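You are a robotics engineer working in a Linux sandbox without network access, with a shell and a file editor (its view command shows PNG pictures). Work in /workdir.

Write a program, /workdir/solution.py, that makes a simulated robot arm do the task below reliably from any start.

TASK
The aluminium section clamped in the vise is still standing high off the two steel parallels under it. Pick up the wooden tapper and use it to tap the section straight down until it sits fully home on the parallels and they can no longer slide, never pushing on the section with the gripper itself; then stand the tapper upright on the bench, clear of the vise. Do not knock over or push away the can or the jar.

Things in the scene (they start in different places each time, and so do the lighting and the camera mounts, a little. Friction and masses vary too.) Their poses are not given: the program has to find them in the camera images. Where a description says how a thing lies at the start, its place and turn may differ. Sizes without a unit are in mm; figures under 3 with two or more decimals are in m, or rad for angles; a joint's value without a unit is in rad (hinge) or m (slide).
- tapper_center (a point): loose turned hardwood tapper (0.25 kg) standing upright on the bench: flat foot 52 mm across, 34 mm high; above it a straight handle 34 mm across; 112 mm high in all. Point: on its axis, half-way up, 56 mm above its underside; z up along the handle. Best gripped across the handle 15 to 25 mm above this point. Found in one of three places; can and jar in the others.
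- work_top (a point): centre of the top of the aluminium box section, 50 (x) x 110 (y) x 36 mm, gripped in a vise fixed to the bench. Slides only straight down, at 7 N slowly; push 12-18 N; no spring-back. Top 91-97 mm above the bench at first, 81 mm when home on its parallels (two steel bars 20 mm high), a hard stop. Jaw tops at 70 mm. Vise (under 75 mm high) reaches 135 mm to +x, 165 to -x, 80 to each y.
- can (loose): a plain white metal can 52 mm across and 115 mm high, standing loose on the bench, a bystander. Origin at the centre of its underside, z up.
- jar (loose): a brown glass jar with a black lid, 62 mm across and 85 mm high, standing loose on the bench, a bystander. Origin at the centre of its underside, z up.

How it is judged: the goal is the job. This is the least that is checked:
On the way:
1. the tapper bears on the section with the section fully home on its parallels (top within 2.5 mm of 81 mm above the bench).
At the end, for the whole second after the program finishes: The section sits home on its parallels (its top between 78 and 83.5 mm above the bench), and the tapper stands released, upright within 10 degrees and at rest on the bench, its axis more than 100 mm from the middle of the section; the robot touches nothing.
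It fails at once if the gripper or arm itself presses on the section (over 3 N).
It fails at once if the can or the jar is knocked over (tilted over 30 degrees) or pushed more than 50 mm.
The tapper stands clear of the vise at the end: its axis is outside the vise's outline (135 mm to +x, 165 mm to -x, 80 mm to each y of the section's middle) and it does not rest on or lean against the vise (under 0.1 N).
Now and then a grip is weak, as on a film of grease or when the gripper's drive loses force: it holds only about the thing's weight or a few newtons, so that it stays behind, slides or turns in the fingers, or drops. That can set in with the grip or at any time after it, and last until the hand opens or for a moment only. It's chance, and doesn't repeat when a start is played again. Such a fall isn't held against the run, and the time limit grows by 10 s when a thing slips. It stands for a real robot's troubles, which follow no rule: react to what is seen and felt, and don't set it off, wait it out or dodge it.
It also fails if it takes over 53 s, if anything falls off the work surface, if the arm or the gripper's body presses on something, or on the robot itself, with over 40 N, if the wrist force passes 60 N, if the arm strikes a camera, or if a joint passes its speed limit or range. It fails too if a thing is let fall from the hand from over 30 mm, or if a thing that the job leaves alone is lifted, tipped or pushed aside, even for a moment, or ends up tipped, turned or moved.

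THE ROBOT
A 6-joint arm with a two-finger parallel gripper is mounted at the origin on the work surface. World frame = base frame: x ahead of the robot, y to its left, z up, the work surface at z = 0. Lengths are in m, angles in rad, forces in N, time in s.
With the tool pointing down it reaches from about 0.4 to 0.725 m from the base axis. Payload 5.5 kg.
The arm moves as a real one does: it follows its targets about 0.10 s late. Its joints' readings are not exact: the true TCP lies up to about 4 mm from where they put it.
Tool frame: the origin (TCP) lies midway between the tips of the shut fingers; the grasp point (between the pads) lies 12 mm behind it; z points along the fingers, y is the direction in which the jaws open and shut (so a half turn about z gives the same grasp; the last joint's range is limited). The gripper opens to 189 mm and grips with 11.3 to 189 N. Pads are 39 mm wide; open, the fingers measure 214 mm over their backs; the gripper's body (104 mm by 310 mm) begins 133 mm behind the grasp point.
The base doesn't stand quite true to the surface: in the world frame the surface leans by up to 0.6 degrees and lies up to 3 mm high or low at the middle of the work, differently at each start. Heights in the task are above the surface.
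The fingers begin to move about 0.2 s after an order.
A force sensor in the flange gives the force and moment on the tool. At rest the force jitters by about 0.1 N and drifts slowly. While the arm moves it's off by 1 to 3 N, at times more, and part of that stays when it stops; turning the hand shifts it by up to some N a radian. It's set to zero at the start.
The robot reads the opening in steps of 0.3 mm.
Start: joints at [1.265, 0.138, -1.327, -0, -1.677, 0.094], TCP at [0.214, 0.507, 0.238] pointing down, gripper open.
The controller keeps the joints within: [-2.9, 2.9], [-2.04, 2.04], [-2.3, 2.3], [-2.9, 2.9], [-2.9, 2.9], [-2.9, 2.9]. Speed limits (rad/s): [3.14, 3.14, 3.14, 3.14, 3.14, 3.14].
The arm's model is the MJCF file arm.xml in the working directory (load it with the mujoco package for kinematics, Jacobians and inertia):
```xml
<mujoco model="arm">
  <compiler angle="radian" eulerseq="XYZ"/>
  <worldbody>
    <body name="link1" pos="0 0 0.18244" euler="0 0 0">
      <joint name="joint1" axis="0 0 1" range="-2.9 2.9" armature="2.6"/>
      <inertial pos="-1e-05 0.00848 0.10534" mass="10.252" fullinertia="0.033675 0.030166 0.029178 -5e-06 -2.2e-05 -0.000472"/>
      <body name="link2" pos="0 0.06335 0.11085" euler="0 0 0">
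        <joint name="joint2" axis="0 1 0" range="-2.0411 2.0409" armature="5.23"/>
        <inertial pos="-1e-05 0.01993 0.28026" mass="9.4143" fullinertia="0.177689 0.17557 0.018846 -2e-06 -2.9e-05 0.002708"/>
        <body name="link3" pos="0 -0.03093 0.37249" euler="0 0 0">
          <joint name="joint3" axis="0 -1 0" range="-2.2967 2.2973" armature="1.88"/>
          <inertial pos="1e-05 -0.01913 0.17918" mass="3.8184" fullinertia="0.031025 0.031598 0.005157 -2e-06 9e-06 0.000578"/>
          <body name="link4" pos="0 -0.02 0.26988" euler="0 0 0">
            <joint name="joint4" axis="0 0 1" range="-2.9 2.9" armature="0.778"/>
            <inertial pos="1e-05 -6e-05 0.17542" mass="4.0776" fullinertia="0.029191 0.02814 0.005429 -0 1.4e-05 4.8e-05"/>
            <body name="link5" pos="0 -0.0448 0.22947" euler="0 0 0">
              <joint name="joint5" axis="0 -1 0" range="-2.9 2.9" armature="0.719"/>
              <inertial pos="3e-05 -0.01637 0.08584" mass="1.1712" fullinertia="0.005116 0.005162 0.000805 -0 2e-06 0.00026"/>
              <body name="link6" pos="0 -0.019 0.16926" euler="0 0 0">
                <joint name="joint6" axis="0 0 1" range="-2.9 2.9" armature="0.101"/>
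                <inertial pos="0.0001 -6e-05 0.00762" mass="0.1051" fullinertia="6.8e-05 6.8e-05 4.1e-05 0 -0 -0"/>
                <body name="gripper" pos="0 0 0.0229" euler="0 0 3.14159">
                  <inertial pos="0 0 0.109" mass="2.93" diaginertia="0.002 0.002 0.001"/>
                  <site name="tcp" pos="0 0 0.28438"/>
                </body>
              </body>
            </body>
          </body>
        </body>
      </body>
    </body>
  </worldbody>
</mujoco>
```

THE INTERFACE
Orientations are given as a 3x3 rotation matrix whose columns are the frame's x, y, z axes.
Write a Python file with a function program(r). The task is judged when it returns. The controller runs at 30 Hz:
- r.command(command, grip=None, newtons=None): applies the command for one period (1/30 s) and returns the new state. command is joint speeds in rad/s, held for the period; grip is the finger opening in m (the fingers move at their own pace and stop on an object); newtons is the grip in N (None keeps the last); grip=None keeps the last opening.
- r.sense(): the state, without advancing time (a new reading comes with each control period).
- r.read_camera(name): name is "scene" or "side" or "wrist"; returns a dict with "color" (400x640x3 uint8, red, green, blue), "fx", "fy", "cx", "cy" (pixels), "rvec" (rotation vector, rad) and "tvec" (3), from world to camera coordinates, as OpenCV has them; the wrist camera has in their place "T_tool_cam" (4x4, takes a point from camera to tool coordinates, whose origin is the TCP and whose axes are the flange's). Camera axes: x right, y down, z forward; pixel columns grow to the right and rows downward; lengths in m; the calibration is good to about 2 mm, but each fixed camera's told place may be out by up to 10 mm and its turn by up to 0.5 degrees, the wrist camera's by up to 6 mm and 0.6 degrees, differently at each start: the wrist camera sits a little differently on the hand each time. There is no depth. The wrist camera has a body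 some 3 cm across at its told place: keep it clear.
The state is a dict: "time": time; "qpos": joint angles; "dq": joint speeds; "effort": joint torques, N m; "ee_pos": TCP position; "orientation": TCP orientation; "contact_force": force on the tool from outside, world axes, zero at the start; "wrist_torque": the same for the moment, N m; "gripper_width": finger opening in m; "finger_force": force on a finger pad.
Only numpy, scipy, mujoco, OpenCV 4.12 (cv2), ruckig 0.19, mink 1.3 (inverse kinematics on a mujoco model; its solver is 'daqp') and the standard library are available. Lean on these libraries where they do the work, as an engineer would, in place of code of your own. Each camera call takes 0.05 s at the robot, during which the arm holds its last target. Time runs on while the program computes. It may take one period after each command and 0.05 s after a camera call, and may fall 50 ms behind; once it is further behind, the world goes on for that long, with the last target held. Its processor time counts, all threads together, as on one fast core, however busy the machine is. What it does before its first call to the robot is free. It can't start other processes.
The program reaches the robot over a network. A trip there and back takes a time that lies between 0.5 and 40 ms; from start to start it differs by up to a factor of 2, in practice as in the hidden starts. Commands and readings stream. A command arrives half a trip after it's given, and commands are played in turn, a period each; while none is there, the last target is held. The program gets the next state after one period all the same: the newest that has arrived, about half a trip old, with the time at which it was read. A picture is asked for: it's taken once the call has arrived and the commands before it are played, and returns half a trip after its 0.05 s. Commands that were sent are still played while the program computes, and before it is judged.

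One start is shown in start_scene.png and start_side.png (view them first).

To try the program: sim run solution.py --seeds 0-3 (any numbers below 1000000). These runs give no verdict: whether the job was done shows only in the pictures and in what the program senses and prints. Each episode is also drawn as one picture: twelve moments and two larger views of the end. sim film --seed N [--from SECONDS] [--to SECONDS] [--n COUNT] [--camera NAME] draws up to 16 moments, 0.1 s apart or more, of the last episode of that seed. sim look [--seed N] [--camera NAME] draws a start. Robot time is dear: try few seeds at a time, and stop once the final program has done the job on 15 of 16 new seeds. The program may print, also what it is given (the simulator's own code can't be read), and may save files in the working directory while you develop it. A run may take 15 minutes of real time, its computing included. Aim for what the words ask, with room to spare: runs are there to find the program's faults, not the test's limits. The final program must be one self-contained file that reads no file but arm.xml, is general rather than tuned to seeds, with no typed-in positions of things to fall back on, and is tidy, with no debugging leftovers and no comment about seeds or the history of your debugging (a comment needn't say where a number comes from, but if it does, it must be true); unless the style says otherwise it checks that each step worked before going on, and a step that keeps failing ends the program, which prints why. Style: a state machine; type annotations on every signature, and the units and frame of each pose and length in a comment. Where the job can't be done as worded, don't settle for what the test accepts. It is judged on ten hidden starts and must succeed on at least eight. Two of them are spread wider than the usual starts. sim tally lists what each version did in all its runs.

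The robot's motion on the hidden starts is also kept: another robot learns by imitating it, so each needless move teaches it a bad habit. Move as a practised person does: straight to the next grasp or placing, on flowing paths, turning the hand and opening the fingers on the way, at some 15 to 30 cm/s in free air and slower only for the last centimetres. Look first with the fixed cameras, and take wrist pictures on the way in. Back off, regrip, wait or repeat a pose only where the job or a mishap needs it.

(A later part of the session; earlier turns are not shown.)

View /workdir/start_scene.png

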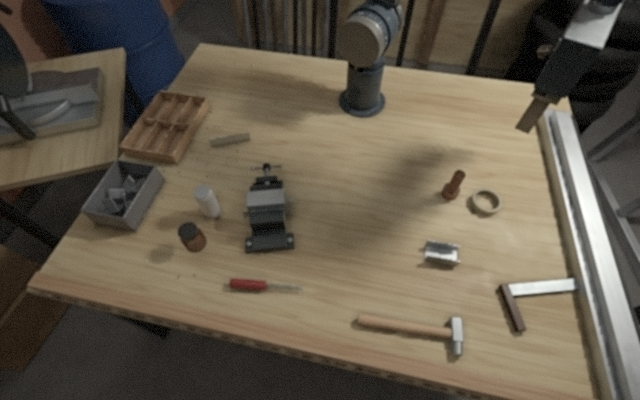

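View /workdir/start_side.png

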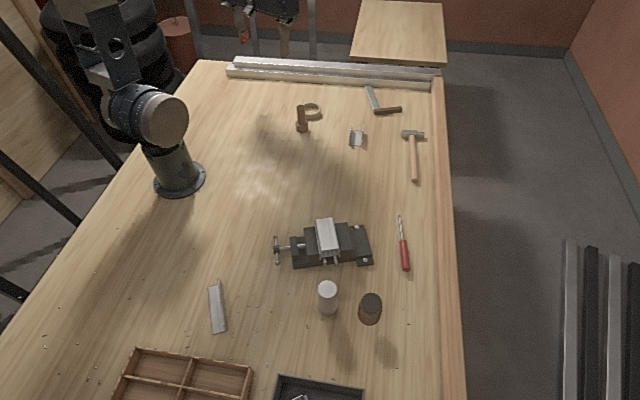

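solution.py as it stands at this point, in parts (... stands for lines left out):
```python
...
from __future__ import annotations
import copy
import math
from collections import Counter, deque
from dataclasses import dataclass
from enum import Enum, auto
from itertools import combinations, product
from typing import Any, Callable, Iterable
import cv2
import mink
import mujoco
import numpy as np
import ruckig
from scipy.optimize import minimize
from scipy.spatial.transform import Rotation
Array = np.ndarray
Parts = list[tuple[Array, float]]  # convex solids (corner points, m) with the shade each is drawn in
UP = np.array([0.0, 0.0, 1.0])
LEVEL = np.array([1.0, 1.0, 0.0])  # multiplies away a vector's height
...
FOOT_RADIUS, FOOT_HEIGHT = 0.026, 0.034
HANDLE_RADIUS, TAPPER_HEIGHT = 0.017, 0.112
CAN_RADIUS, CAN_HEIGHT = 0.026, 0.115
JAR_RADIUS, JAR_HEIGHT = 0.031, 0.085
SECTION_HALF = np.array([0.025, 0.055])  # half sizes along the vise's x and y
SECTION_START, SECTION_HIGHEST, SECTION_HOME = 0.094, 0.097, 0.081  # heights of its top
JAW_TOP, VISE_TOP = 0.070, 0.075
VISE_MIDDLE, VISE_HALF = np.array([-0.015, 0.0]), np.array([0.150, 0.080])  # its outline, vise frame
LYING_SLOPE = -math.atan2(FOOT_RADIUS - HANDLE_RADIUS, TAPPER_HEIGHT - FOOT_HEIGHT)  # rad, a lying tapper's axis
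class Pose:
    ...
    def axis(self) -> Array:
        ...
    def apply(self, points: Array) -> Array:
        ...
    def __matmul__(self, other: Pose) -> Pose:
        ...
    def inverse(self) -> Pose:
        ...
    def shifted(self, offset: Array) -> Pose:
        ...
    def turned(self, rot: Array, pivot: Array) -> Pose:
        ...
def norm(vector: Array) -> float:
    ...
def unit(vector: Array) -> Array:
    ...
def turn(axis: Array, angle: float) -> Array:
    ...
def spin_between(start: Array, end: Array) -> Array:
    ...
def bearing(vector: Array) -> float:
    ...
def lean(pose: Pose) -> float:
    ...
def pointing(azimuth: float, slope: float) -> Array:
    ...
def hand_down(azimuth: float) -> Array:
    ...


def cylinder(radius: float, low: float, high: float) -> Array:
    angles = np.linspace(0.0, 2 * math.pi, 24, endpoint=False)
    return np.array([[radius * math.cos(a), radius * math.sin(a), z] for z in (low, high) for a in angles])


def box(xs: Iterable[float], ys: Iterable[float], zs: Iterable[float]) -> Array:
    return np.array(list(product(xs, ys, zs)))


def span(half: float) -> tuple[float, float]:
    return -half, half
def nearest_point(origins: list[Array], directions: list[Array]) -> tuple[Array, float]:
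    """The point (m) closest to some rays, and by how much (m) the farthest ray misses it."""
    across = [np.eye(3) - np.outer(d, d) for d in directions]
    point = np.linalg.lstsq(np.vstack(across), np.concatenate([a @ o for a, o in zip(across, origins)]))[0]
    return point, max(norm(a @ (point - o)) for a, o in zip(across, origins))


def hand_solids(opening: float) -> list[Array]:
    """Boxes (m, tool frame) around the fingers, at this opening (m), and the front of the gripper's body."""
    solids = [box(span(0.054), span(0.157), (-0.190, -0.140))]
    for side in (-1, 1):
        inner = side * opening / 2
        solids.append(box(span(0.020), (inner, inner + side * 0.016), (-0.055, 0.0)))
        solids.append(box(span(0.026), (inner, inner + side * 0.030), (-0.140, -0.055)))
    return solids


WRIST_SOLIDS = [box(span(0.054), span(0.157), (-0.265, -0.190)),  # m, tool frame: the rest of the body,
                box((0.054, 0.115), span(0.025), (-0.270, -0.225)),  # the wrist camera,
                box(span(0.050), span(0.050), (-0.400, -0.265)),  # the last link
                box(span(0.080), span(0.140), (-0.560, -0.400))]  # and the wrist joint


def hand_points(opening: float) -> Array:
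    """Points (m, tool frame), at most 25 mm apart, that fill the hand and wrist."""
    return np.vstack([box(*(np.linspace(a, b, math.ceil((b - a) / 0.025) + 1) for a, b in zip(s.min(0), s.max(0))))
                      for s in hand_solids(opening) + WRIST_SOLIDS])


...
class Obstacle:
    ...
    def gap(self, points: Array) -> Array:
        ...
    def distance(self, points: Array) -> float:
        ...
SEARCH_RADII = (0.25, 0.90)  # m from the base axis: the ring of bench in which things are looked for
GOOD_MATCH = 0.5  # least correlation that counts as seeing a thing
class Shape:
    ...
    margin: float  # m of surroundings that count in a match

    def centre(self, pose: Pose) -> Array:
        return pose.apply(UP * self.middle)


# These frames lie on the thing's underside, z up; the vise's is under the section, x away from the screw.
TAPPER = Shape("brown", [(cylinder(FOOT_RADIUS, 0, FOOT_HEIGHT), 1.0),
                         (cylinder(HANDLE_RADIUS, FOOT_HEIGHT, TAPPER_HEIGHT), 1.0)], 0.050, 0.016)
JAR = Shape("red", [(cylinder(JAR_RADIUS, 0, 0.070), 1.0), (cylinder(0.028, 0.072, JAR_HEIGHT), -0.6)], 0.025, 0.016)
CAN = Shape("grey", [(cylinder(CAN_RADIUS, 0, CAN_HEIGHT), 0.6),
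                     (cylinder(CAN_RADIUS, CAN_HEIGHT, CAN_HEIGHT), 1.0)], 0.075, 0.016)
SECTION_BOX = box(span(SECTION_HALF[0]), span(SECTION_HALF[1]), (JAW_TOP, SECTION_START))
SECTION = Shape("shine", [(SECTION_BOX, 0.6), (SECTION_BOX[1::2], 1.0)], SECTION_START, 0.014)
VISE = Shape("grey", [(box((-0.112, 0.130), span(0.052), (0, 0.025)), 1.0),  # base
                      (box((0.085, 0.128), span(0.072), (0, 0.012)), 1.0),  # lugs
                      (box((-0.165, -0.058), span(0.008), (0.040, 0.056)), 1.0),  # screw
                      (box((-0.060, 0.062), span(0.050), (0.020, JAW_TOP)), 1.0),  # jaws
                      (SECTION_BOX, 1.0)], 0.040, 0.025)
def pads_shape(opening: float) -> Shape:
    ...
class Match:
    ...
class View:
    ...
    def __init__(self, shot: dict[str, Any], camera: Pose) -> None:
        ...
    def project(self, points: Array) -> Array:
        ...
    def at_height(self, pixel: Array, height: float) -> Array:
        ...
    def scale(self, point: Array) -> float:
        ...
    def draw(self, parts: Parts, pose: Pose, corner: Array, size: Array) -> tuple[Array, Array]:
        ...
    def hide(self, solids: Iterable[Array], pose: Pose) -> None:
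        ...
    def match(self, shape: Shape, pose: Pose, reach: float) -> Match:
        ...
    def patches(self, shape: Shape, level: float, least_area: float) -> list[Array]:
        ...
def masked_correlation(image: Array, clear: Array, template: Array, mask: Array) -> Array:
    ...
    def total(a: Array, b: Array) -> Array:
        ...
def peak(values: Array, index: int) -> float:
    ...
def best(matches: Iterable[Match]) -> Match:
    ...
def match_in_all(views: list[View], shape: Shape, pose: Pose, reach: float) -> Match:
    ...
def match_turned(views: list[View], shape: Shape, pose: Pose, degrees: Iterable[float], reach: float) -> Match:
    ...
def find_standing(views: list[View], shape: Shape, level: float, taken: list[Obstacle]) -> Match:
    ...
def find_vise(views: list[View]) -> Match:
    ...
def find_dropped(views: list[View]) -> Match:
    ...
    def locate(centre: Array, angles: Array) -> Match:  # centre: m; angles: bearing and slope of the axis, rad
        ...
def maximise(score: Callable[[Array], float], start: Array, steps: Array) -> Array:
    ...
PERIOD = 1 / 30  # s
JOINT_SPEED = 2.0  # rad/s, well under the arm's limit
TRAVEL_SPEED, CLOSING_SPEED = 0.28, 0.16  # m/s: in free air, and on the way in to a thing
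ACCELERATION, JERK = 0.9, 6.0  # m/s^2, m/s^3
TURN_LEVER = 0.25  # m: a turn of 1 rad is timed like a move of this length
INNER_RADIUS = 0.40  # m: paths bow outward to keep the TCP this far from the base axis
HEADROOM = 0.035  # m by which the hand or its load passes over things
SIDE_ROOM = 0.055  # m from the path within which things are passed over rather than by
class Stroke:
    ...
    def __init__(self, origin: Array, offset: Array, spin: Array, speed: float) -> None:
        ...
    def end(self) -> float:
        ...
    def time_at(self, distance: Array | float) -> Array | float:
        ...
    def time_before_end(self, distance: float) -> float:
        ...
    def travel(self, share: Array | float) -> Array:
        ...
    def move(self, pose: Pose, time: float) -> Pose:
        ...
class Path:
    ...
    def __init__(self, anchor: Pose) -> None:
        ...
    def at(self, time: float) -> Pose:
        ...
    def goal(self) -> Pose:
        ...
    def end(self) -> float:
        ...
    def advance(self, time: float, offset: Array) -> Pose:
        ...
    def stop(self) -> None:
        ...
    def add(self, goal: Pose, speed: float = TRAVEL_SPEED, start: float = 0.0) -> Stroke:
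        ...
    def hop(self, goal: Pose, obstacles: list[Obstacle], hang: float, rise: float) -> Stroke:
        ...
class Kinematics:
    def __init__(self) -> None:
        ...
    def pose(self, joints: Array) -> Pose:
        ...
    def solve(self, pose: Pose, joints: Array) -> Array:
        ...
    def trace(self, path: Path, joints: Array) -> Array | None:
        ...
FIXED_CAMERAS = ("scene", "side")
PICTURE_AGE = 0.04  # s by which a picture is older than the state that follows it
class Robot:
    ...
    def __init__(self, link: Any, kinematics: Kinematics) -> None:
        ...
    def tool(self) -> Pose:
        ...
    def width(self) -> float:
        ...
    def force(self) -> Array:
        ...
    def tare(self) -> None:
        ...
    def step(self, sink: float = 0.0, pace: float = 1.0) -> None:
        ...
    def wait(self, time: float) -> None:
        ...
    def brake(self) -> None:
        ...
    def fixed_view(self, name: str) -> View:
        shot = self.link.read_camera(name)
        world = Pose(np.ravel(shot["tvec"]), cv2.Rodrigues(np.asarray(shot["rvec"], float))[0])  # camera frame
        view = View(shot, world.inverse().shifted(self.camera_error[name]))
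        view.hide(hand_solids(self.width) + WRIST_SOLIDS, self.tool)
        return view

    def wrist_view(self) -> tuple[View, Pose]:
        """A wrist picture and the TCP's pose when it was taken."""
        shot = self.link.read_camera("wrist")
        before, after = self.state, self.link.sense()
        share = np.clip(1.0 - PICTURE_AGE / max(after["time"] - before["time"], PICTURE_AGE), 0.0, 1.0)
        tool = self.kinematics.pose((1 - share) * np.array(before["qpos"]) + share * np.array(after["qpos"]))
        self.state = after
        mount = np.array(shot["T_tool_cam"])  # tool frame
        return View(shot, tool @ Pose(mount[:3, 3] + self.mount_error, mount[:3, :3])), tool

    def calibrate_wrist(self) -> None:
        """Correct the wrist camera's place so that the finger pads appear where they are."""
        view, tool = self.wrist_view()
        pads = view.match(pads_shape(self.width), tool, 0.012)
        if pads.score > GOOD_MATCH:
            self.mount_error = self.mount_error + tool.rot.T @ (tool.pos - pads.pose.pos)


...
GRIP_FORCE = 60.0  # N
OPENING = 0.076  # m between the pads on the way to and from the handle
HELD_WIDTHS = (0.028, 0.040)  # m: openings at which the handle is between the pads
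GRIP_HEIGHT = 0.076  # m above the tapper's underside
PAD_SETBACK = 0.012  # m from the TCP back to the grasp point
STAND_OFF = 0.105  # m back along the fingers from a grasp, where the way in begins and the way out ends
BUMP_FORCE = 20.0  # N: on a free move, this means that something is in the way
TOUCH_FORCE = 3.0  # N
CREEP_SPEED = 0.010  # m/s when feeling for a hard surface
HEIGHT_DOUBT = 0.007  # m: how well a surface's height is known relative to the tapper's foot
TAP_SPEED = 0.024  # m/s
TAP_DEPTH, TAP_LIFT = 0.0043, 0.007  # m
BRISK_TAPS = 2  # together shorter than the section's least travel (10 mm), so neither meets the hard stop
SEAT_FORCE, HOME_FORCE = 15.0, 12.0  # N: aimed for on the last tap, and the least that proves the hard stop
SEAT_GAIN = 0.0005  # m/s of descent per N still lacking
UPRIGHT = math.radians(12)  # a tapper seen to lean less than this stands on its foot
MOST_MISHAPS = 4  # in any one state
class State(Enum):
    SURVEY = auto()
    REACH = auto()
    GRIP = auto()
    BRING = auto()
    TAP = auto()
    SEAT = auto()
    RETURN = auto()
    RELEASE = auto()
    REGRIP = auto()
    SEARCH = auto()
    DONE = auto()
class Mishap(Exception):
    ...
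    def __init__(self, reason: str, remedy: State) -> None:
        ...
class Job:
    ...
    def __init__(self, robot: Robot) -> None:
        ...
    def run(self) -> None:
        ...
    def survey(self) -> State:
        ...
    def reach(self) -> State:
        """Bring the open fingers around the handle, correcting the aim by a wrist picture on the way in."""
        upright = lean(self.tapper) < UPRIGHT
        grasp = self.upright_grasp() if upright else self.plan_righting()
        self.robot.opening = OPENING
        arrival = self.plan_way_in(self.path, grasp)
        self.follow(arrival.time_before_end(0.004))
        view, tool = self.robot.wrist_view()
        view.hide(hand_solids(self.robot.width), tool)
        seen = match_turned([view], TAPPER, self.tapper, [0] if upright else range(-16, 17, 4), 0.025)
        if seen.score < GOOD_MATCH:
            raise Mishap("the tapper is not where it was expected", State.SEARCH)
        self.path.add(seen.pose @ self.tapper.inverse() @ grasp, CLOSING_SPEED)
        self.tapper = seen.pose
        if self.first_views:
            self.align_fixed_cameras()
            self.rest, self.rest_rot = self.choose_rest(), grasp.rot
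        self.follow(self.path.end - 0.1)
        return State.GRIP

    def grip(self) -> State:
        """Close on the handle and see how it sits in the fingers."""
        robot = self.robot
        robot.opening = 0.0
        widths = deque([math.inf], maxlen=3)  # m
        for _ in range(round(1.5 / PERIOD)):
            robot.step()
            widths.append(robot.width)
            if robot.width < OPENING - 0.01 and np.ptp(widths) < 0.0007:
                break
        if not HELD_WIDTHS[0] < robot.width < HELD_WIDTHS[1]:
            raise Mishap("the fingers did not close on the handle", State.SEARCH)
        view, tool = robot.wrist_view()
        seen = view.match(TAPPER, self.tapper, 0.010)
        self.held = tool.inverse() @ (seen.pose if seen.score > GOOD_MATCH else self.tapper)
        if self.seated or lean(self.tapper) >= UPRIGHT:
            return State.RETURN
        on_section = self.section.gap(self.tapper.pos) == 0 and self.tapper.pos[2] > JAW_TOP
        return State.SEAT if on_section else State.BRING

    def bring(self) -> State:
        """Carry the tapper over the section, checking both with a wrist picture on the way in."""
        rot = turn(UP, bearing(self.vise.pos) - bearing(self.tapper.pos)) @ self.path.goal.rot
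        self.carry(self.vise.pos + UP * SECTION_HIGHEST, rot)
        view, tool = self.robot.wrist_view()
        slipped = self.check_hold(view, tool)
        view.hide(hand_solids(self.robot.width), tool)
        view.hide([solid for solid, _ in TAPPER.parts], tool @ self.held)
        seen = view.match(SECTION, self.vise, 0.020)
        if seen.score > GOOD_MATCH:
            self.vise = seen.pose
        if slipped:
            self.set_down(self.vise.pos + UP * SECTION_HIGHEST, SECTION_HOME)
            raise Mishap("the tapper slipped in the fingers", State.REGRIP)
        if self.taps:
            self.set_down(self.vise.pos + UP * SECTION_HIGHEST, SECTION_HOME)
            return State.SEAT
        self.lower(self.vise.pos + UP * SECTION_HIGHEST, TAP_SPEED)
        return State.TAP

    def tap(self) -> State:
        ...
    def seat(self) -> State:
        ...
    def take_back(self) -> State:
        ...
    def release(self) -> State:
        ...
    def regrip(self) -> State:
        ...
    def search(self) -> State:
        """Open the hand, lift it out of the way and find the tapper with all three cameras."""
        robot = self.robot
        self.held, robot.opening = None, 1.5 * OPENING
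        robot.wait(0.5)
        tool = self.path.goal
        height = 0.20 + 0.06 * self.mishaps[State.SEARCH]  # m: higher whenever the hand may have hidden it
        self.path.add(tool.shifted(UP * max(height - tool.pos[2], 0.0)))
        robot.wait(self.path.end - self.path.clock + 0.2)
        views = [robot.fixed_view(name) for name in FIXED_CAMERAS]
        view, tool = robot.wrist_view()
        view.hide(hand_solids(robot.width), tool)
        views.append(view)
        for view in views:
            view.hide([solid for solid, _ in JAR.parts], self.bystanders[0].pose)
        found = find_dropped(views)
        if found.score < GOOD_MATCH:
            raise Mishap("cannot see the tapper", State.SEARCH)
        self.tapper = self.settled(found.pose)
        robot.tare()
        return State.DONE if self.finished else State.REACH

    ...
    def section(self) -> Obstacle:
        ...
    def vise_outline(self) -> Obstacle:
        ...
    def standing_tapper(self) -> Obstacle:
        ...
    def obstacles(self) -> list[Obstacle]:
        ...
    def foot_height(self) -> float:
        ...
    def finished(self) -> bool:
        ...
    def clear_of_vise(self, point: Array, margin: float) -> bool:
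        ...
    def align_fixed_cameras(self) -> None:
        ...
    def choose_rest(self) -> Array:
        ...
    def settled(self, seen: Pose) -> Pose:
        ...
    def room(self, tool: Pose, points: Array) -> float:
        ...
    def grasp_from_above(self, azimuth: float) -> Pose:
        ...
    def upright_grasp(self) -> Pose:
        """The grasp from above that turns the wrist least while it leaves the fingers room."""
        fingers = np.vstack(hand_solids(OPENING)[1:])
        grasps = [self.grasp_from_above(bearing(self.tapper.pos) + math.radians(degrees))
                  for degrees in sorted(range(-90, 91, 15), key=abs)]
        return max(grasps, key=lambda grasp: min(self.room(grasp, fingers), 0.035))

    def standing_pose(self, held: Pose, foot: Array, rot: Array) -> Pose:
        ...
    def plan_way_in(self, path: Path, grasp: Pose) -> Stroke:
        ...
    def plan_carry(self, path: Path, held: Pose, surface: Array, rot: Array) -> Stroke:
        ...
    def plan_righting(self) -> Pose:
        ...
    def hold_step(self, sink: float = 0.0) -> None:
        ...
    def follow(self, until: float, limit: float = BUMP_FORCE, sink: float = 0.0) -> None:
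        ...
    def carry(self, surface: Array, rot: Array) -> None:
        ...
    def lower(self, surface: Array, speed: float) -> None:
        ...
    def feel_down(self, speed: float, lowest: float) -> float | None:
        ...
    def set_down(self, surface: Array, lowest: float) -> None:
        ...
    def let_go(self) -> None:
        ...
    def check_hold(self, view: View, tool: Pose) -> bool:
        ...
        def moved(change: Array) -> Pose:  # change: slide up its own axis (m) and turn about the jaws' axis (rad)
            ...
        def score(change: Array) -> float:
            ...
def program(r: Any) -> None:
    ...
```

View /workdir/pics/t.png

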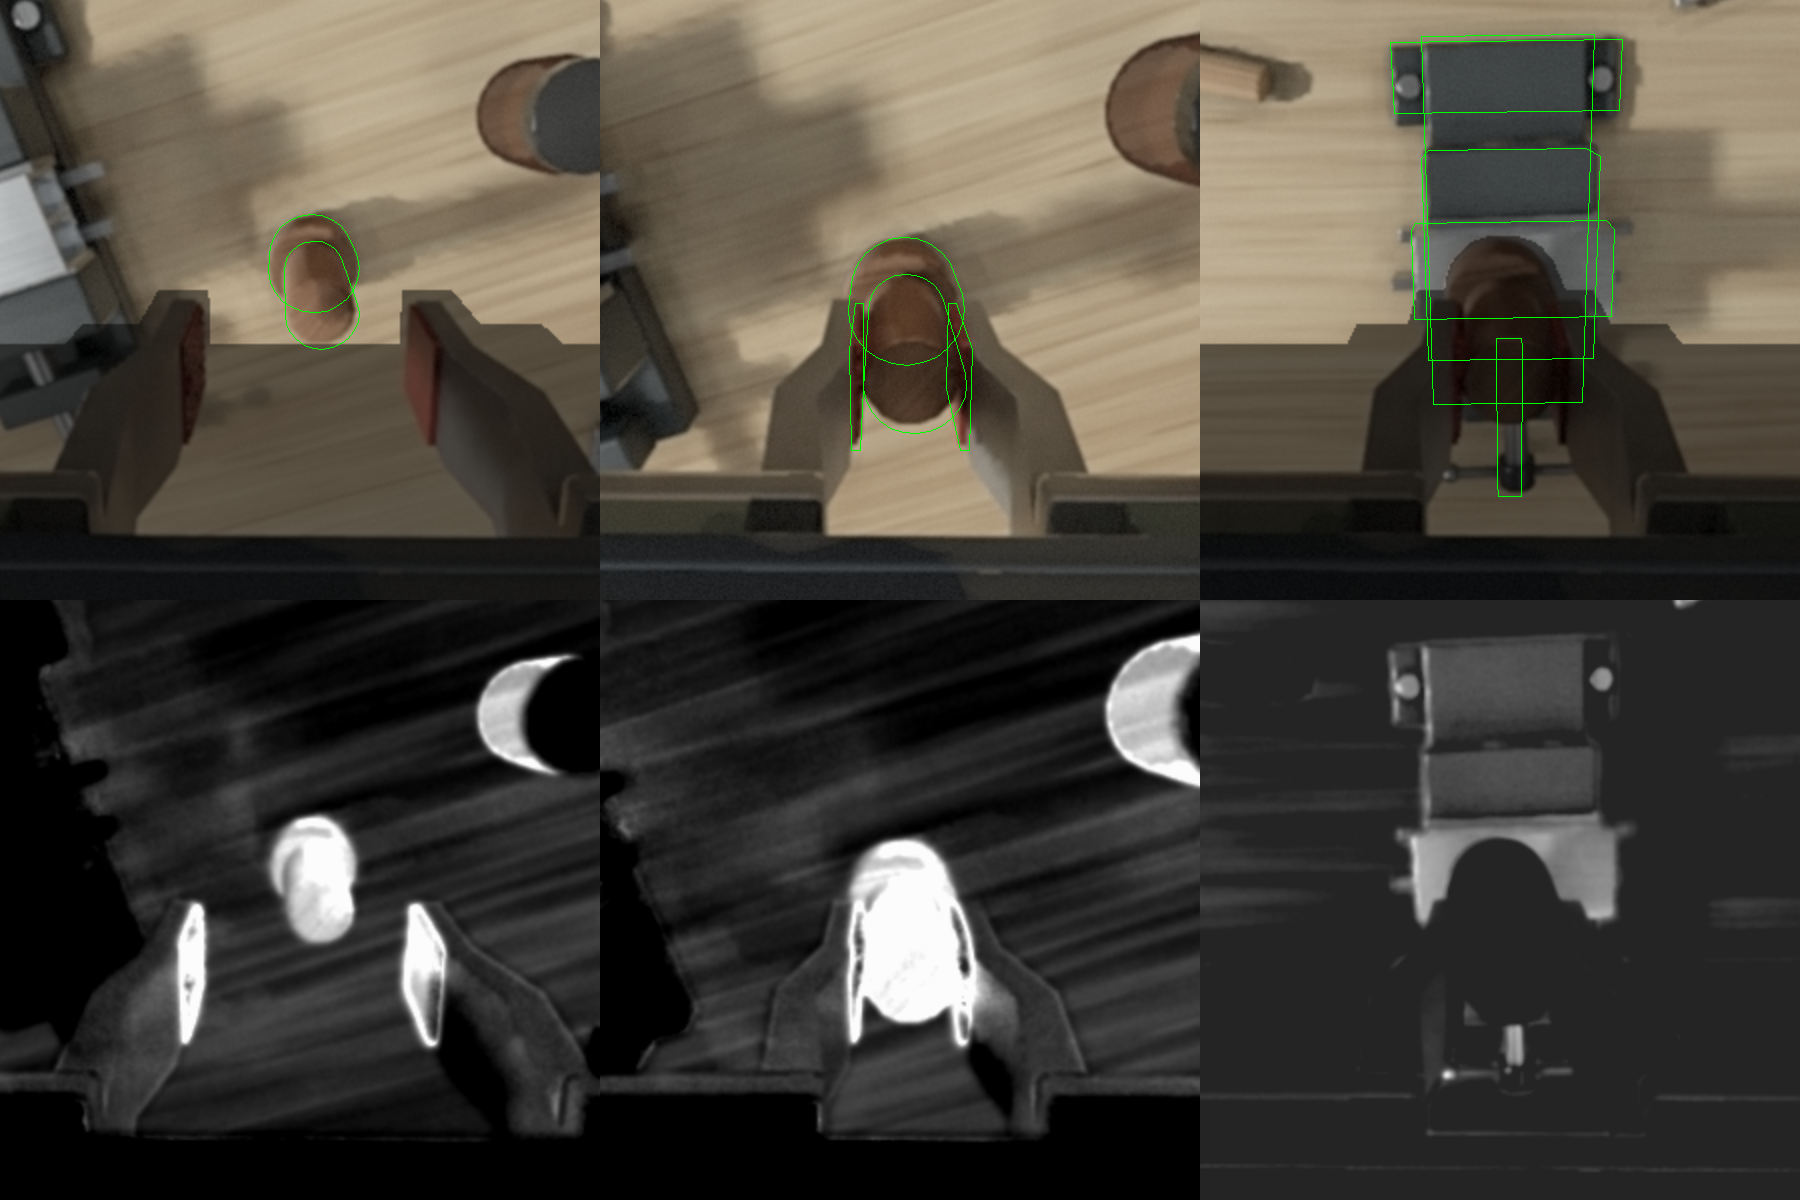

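```bash
cd /workdir; python3 - <<'E'
s=open("solution.py").read()
def rep(a,b,n=1):
    global s
    assert s.count(a)>=1,a
    s=s.replace(a,b)
rep('''def hand_solids(opening: float) -> list[Array]:
    """Boxes (m, tool frame) around the fingers, at this opening (m), and the front of the gripper's body."""
    solids = [box(span(0.054), span(0.157), (-0.190, -0.140))]
''','''def finger_solids(opening: float) -> list[Array]:
    """Boxes (m, tool frame) around the fingers at this opening (m)."""
    solids = []
''')
rep("box(span(0.026), (inner","box(span(0.022), (inner")
rep('''WRIST_SOLIDS = [box(span(0.054), span(0.157), (-0.265, -0.190)),  # m, tool frame: the rest of the body,
''','''FINGER_RAIL = box((-0.100, 0.028), span(0.157), (-0.150, -0.140))  # m, tool frame: the body as the wrist camera sees it
WRIST_SOLIDS = [box(span(0.054), span(0.157), (-0.265, -0.140)),  # m, tool frame: the gripper's body,
''')
rep("hand_solids(opening) + WRIST","finger_solids(opening) + WRIST")
rep("hand_solids(self.width) + WRIST","finger_solids(self.width) + WRIST")
rep("hand_solids(OPENING)[1:]","finger_solids(OPENING)")
rep("        view.hide(hand_solids(self.robot.width), tool)\n","")
rep('''        view, tool = robot.wrist_view()
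        view.hide(hand_solids(robot.width), tool)
        views.append(view)
''','''        views.append(robot.wrist_view()[0])
''')
rep('''        return View(shot, tool @ Pose(mount[:3, 3] + self.mount_error, mount[:3, :3])), tool
''','''        view = View(shot, tool @ Pose(mount[:3, 3] + self.mount_error, mount[:3, :3]))
        view.hide([*finger_solids(self.width), FINGER_RAIL], tool)
        return view, tool
''')
rep('''        pads = view.match''','''        view.clear.fill(1)
        pads = view.match''')
rep('''        view, tool = self.robot.wrist_view()
        seen = match_turned''','''        view = self.robot.wrist_view()[0]
        seen = match_turned''')
rep('''        view, tool = self.robot.wrist_view()
        seen = view.match(TAPPER, Pose(self.rest''','''        seen = self.robot.wrist_view()[0].match(TAPPER, Pose(self.rest''')
rep('''TAPPER = Shape("brown", [(cylinder(FOOT_RADIUS, 0, FOOT_HEIGHT), 1.0),
                         (cylinder(HANDLE_RADIUS, FOOT_HEIGHT, TAPPER_HEIGHT), 1.0)], 0.050, 0.016)''','''TAPPER = Shape("brown", [(rounded_cylinder(FOOT_RADIUS, 0, FOOT_HEIGHT), 1.0),
                         (rounded_cylinder(HANDLE_RADIUS, FOOT_HEIGHT, TAPPER_HEIGHT), 1.0)], 0.050, 0.016)''')
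rep('''def box(xs''','''def rounded_cylinder(radius: float, low: float, high: float) -> Array:
    """A cylinder (m) with the edges taken off, as on turned wood."""
    return np.vstack([cylinder(radius - 0.0005, low + 0.002, high - 0.004), cylinder(radius - 0.003, low, high)])


def box(xs''')
open("solution.py","w").write(s)
E
cat > dev/trace.py <<'E'

def _trace():
    import functools
    for n in "survey reach grip bring tap seat take_back release regrip search".split():
        def mk(f,n=n):
            def g(self):
                self.robot.link.tag=n[:6]; t=self.robot.state["time"]
                try: return f(self)
                finally:
                    h=self.held
                    print(f"  {n} {t:.1f}-{self.robot.state['time']:.1f}", "" if h is None else f"held {(h.pos*1e3).round(1)} foot {self.foot_height*1e3:.1f} F {self.robot.force.round(1)}", f"tapper {(self.tapper.pos*1e3).round(0)} ax {self.tapper.axis.round(2)}" if n in("survey","reach","search","release","regrip") and hasattr(self,"tapper") else "")
            return g
        setattr(Job,n,mk(getattr(Job,n)))
    om=View.match
    def m(self,shape,pose,reach):
        r=om(self,shape,pose,reach)
        if self.camera.pos[2]<.7 and reach>0 and reach!=.02 or (shape is SECTION and self.camera.pos[2]<.7): print(f"     {shape.cue} {r.score:.2f} d {((r.pose.pos-pose.pos)*1e3).round(1)[:2]}")
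        return r
    View.match=m
    np.set_printoptions(suppress=True)
_trace()
E
cat solution.py dev/trace.py dev/rec.py > dev/x.py; sim run dev/x.py --seeds 12,6 2>&1 || sim run dev/x.py --seeds 12
```

```text
seed 12: ran (16.5 s, 0.41 s of it while the program computed)
  peaks (forces smoothed over 0.04 s; joint_speed as a share of its limit): {'wrist_N': 21.95, 'joint_speed': 0.23}
  printed:
         red 0.91 d [0.7 1.4]
      survey 0.0-0.2  tapper [438. 202.   0.] ax [0. 0. 1.]
         brown 0.94 d [1.1 2. ]
      reach 0.2-3.3  tapper [439. 205.   0.] ax [0. 0. 1.]
         brown 0.96 d [-2.4  0.7]
      grip 3.3-3.8 held [-2.5  1.5 64.6] foot -0.0 F [0.8 2.5 0.3] 
         brown 0.97 d [0.  0.6]
         shine 0.87 d [5.6 2.1]
      bring 3.8-6.0 held [-2.5  1.5 64.6] foot 112.5 F [ 2.3 -0.5 -1.3] 
      tap 6.0-7.0 held [-2.5  1.5 64.6] foot 97.5 F [1.8 0.2 0.2] 
      tap 7.0-8.3 held [-2.5  1.5 64.6] foot 94.0 F [ 0.9 -1.5 -0.5] 
      seat 8.3-10.5 held [-2.5  1.5 64.6] foot 82.1 F [ 0.  -3.2 18.8] 
         brown 0.96 d [0.4 0.5]
      take_back 10.5-13.9 held [-2.5  1.5 64.6] foot -0.0 F [-1.8 -2.3 14.4] 
         brown 0.94 d [2.1 0.5]
      release 13.9-15.2  tapper [441. 205.  -0.] ax [0. 0. 1.]
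    The section is home and the tapper stands on the bench.
    data/run_1799221981821238461.pkl
seed 6: ran (17.35 s, 0.42 s of it while the program computed)
  peaks (forces smoothed over 0.04 s; joint_speed as a share of its limit): {'wrist_N': 15.55, 'joint_speed': 0.29}
  printed:
         red 0.91 d [ 1.1 -2.1]
      survey 0.0-0.2  tapper [ 680. -203.   -0.] ax [0. 0. 1.]
         brown 0.91 d [-3.1 -5.5]
      reach 0.2-4.8  tapper [ 677. -209.   -0.] ax [0. 0. 1.]
         brown 0.91 d [-2.1  0.4]
      grip 4.8-5.3 held [-2.8  0.2 64.9] foot -0.0 F [ 1.6 -5.9  0.9] 
         brown 0.92 d [-1.4  0.7]
         shine 0.89 d [-3.1  0.7]
      bring 5.3-7.3 held [-2.8  0.2 64.9] foot 108.9 F [ 0.2  1.3 -0.9] 
      tap 7.3-8.2 held [-2.8  0.2 64.9] foot 98.3 F [ 0.3  0.4 -0.1] 
      tap 8.2-9.6 held [-2.8  0.2 64.9] foot 93.8 F [1.  0.2 0.1] 
      seat 9.6-11.5 held [-2.8  0.2 64.9] foot 83.4 F [-1.2  2.7 17.6] 
         brown 0.91 d [-1.1  0.9]
      take_back 11.5-14.8 held [-2.8  0.2 64.9] foot -0.1 F [0.5 1.3 8.9] 
         brown 0.91 d [ 1.2 -0.1]
      release 14.8-16.0  tapper [ 678. -209.   -0.] ax [0. 0. 1.]
    The section is home and the tapper stands on the bench.
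    data/run_1799221982710003005.pkl
seed 6 drawn, picture: /workdir/pics/film_17_6.png
seed 12 drawn, picture: /workdir/pics/film_17_12.png
2 run
```

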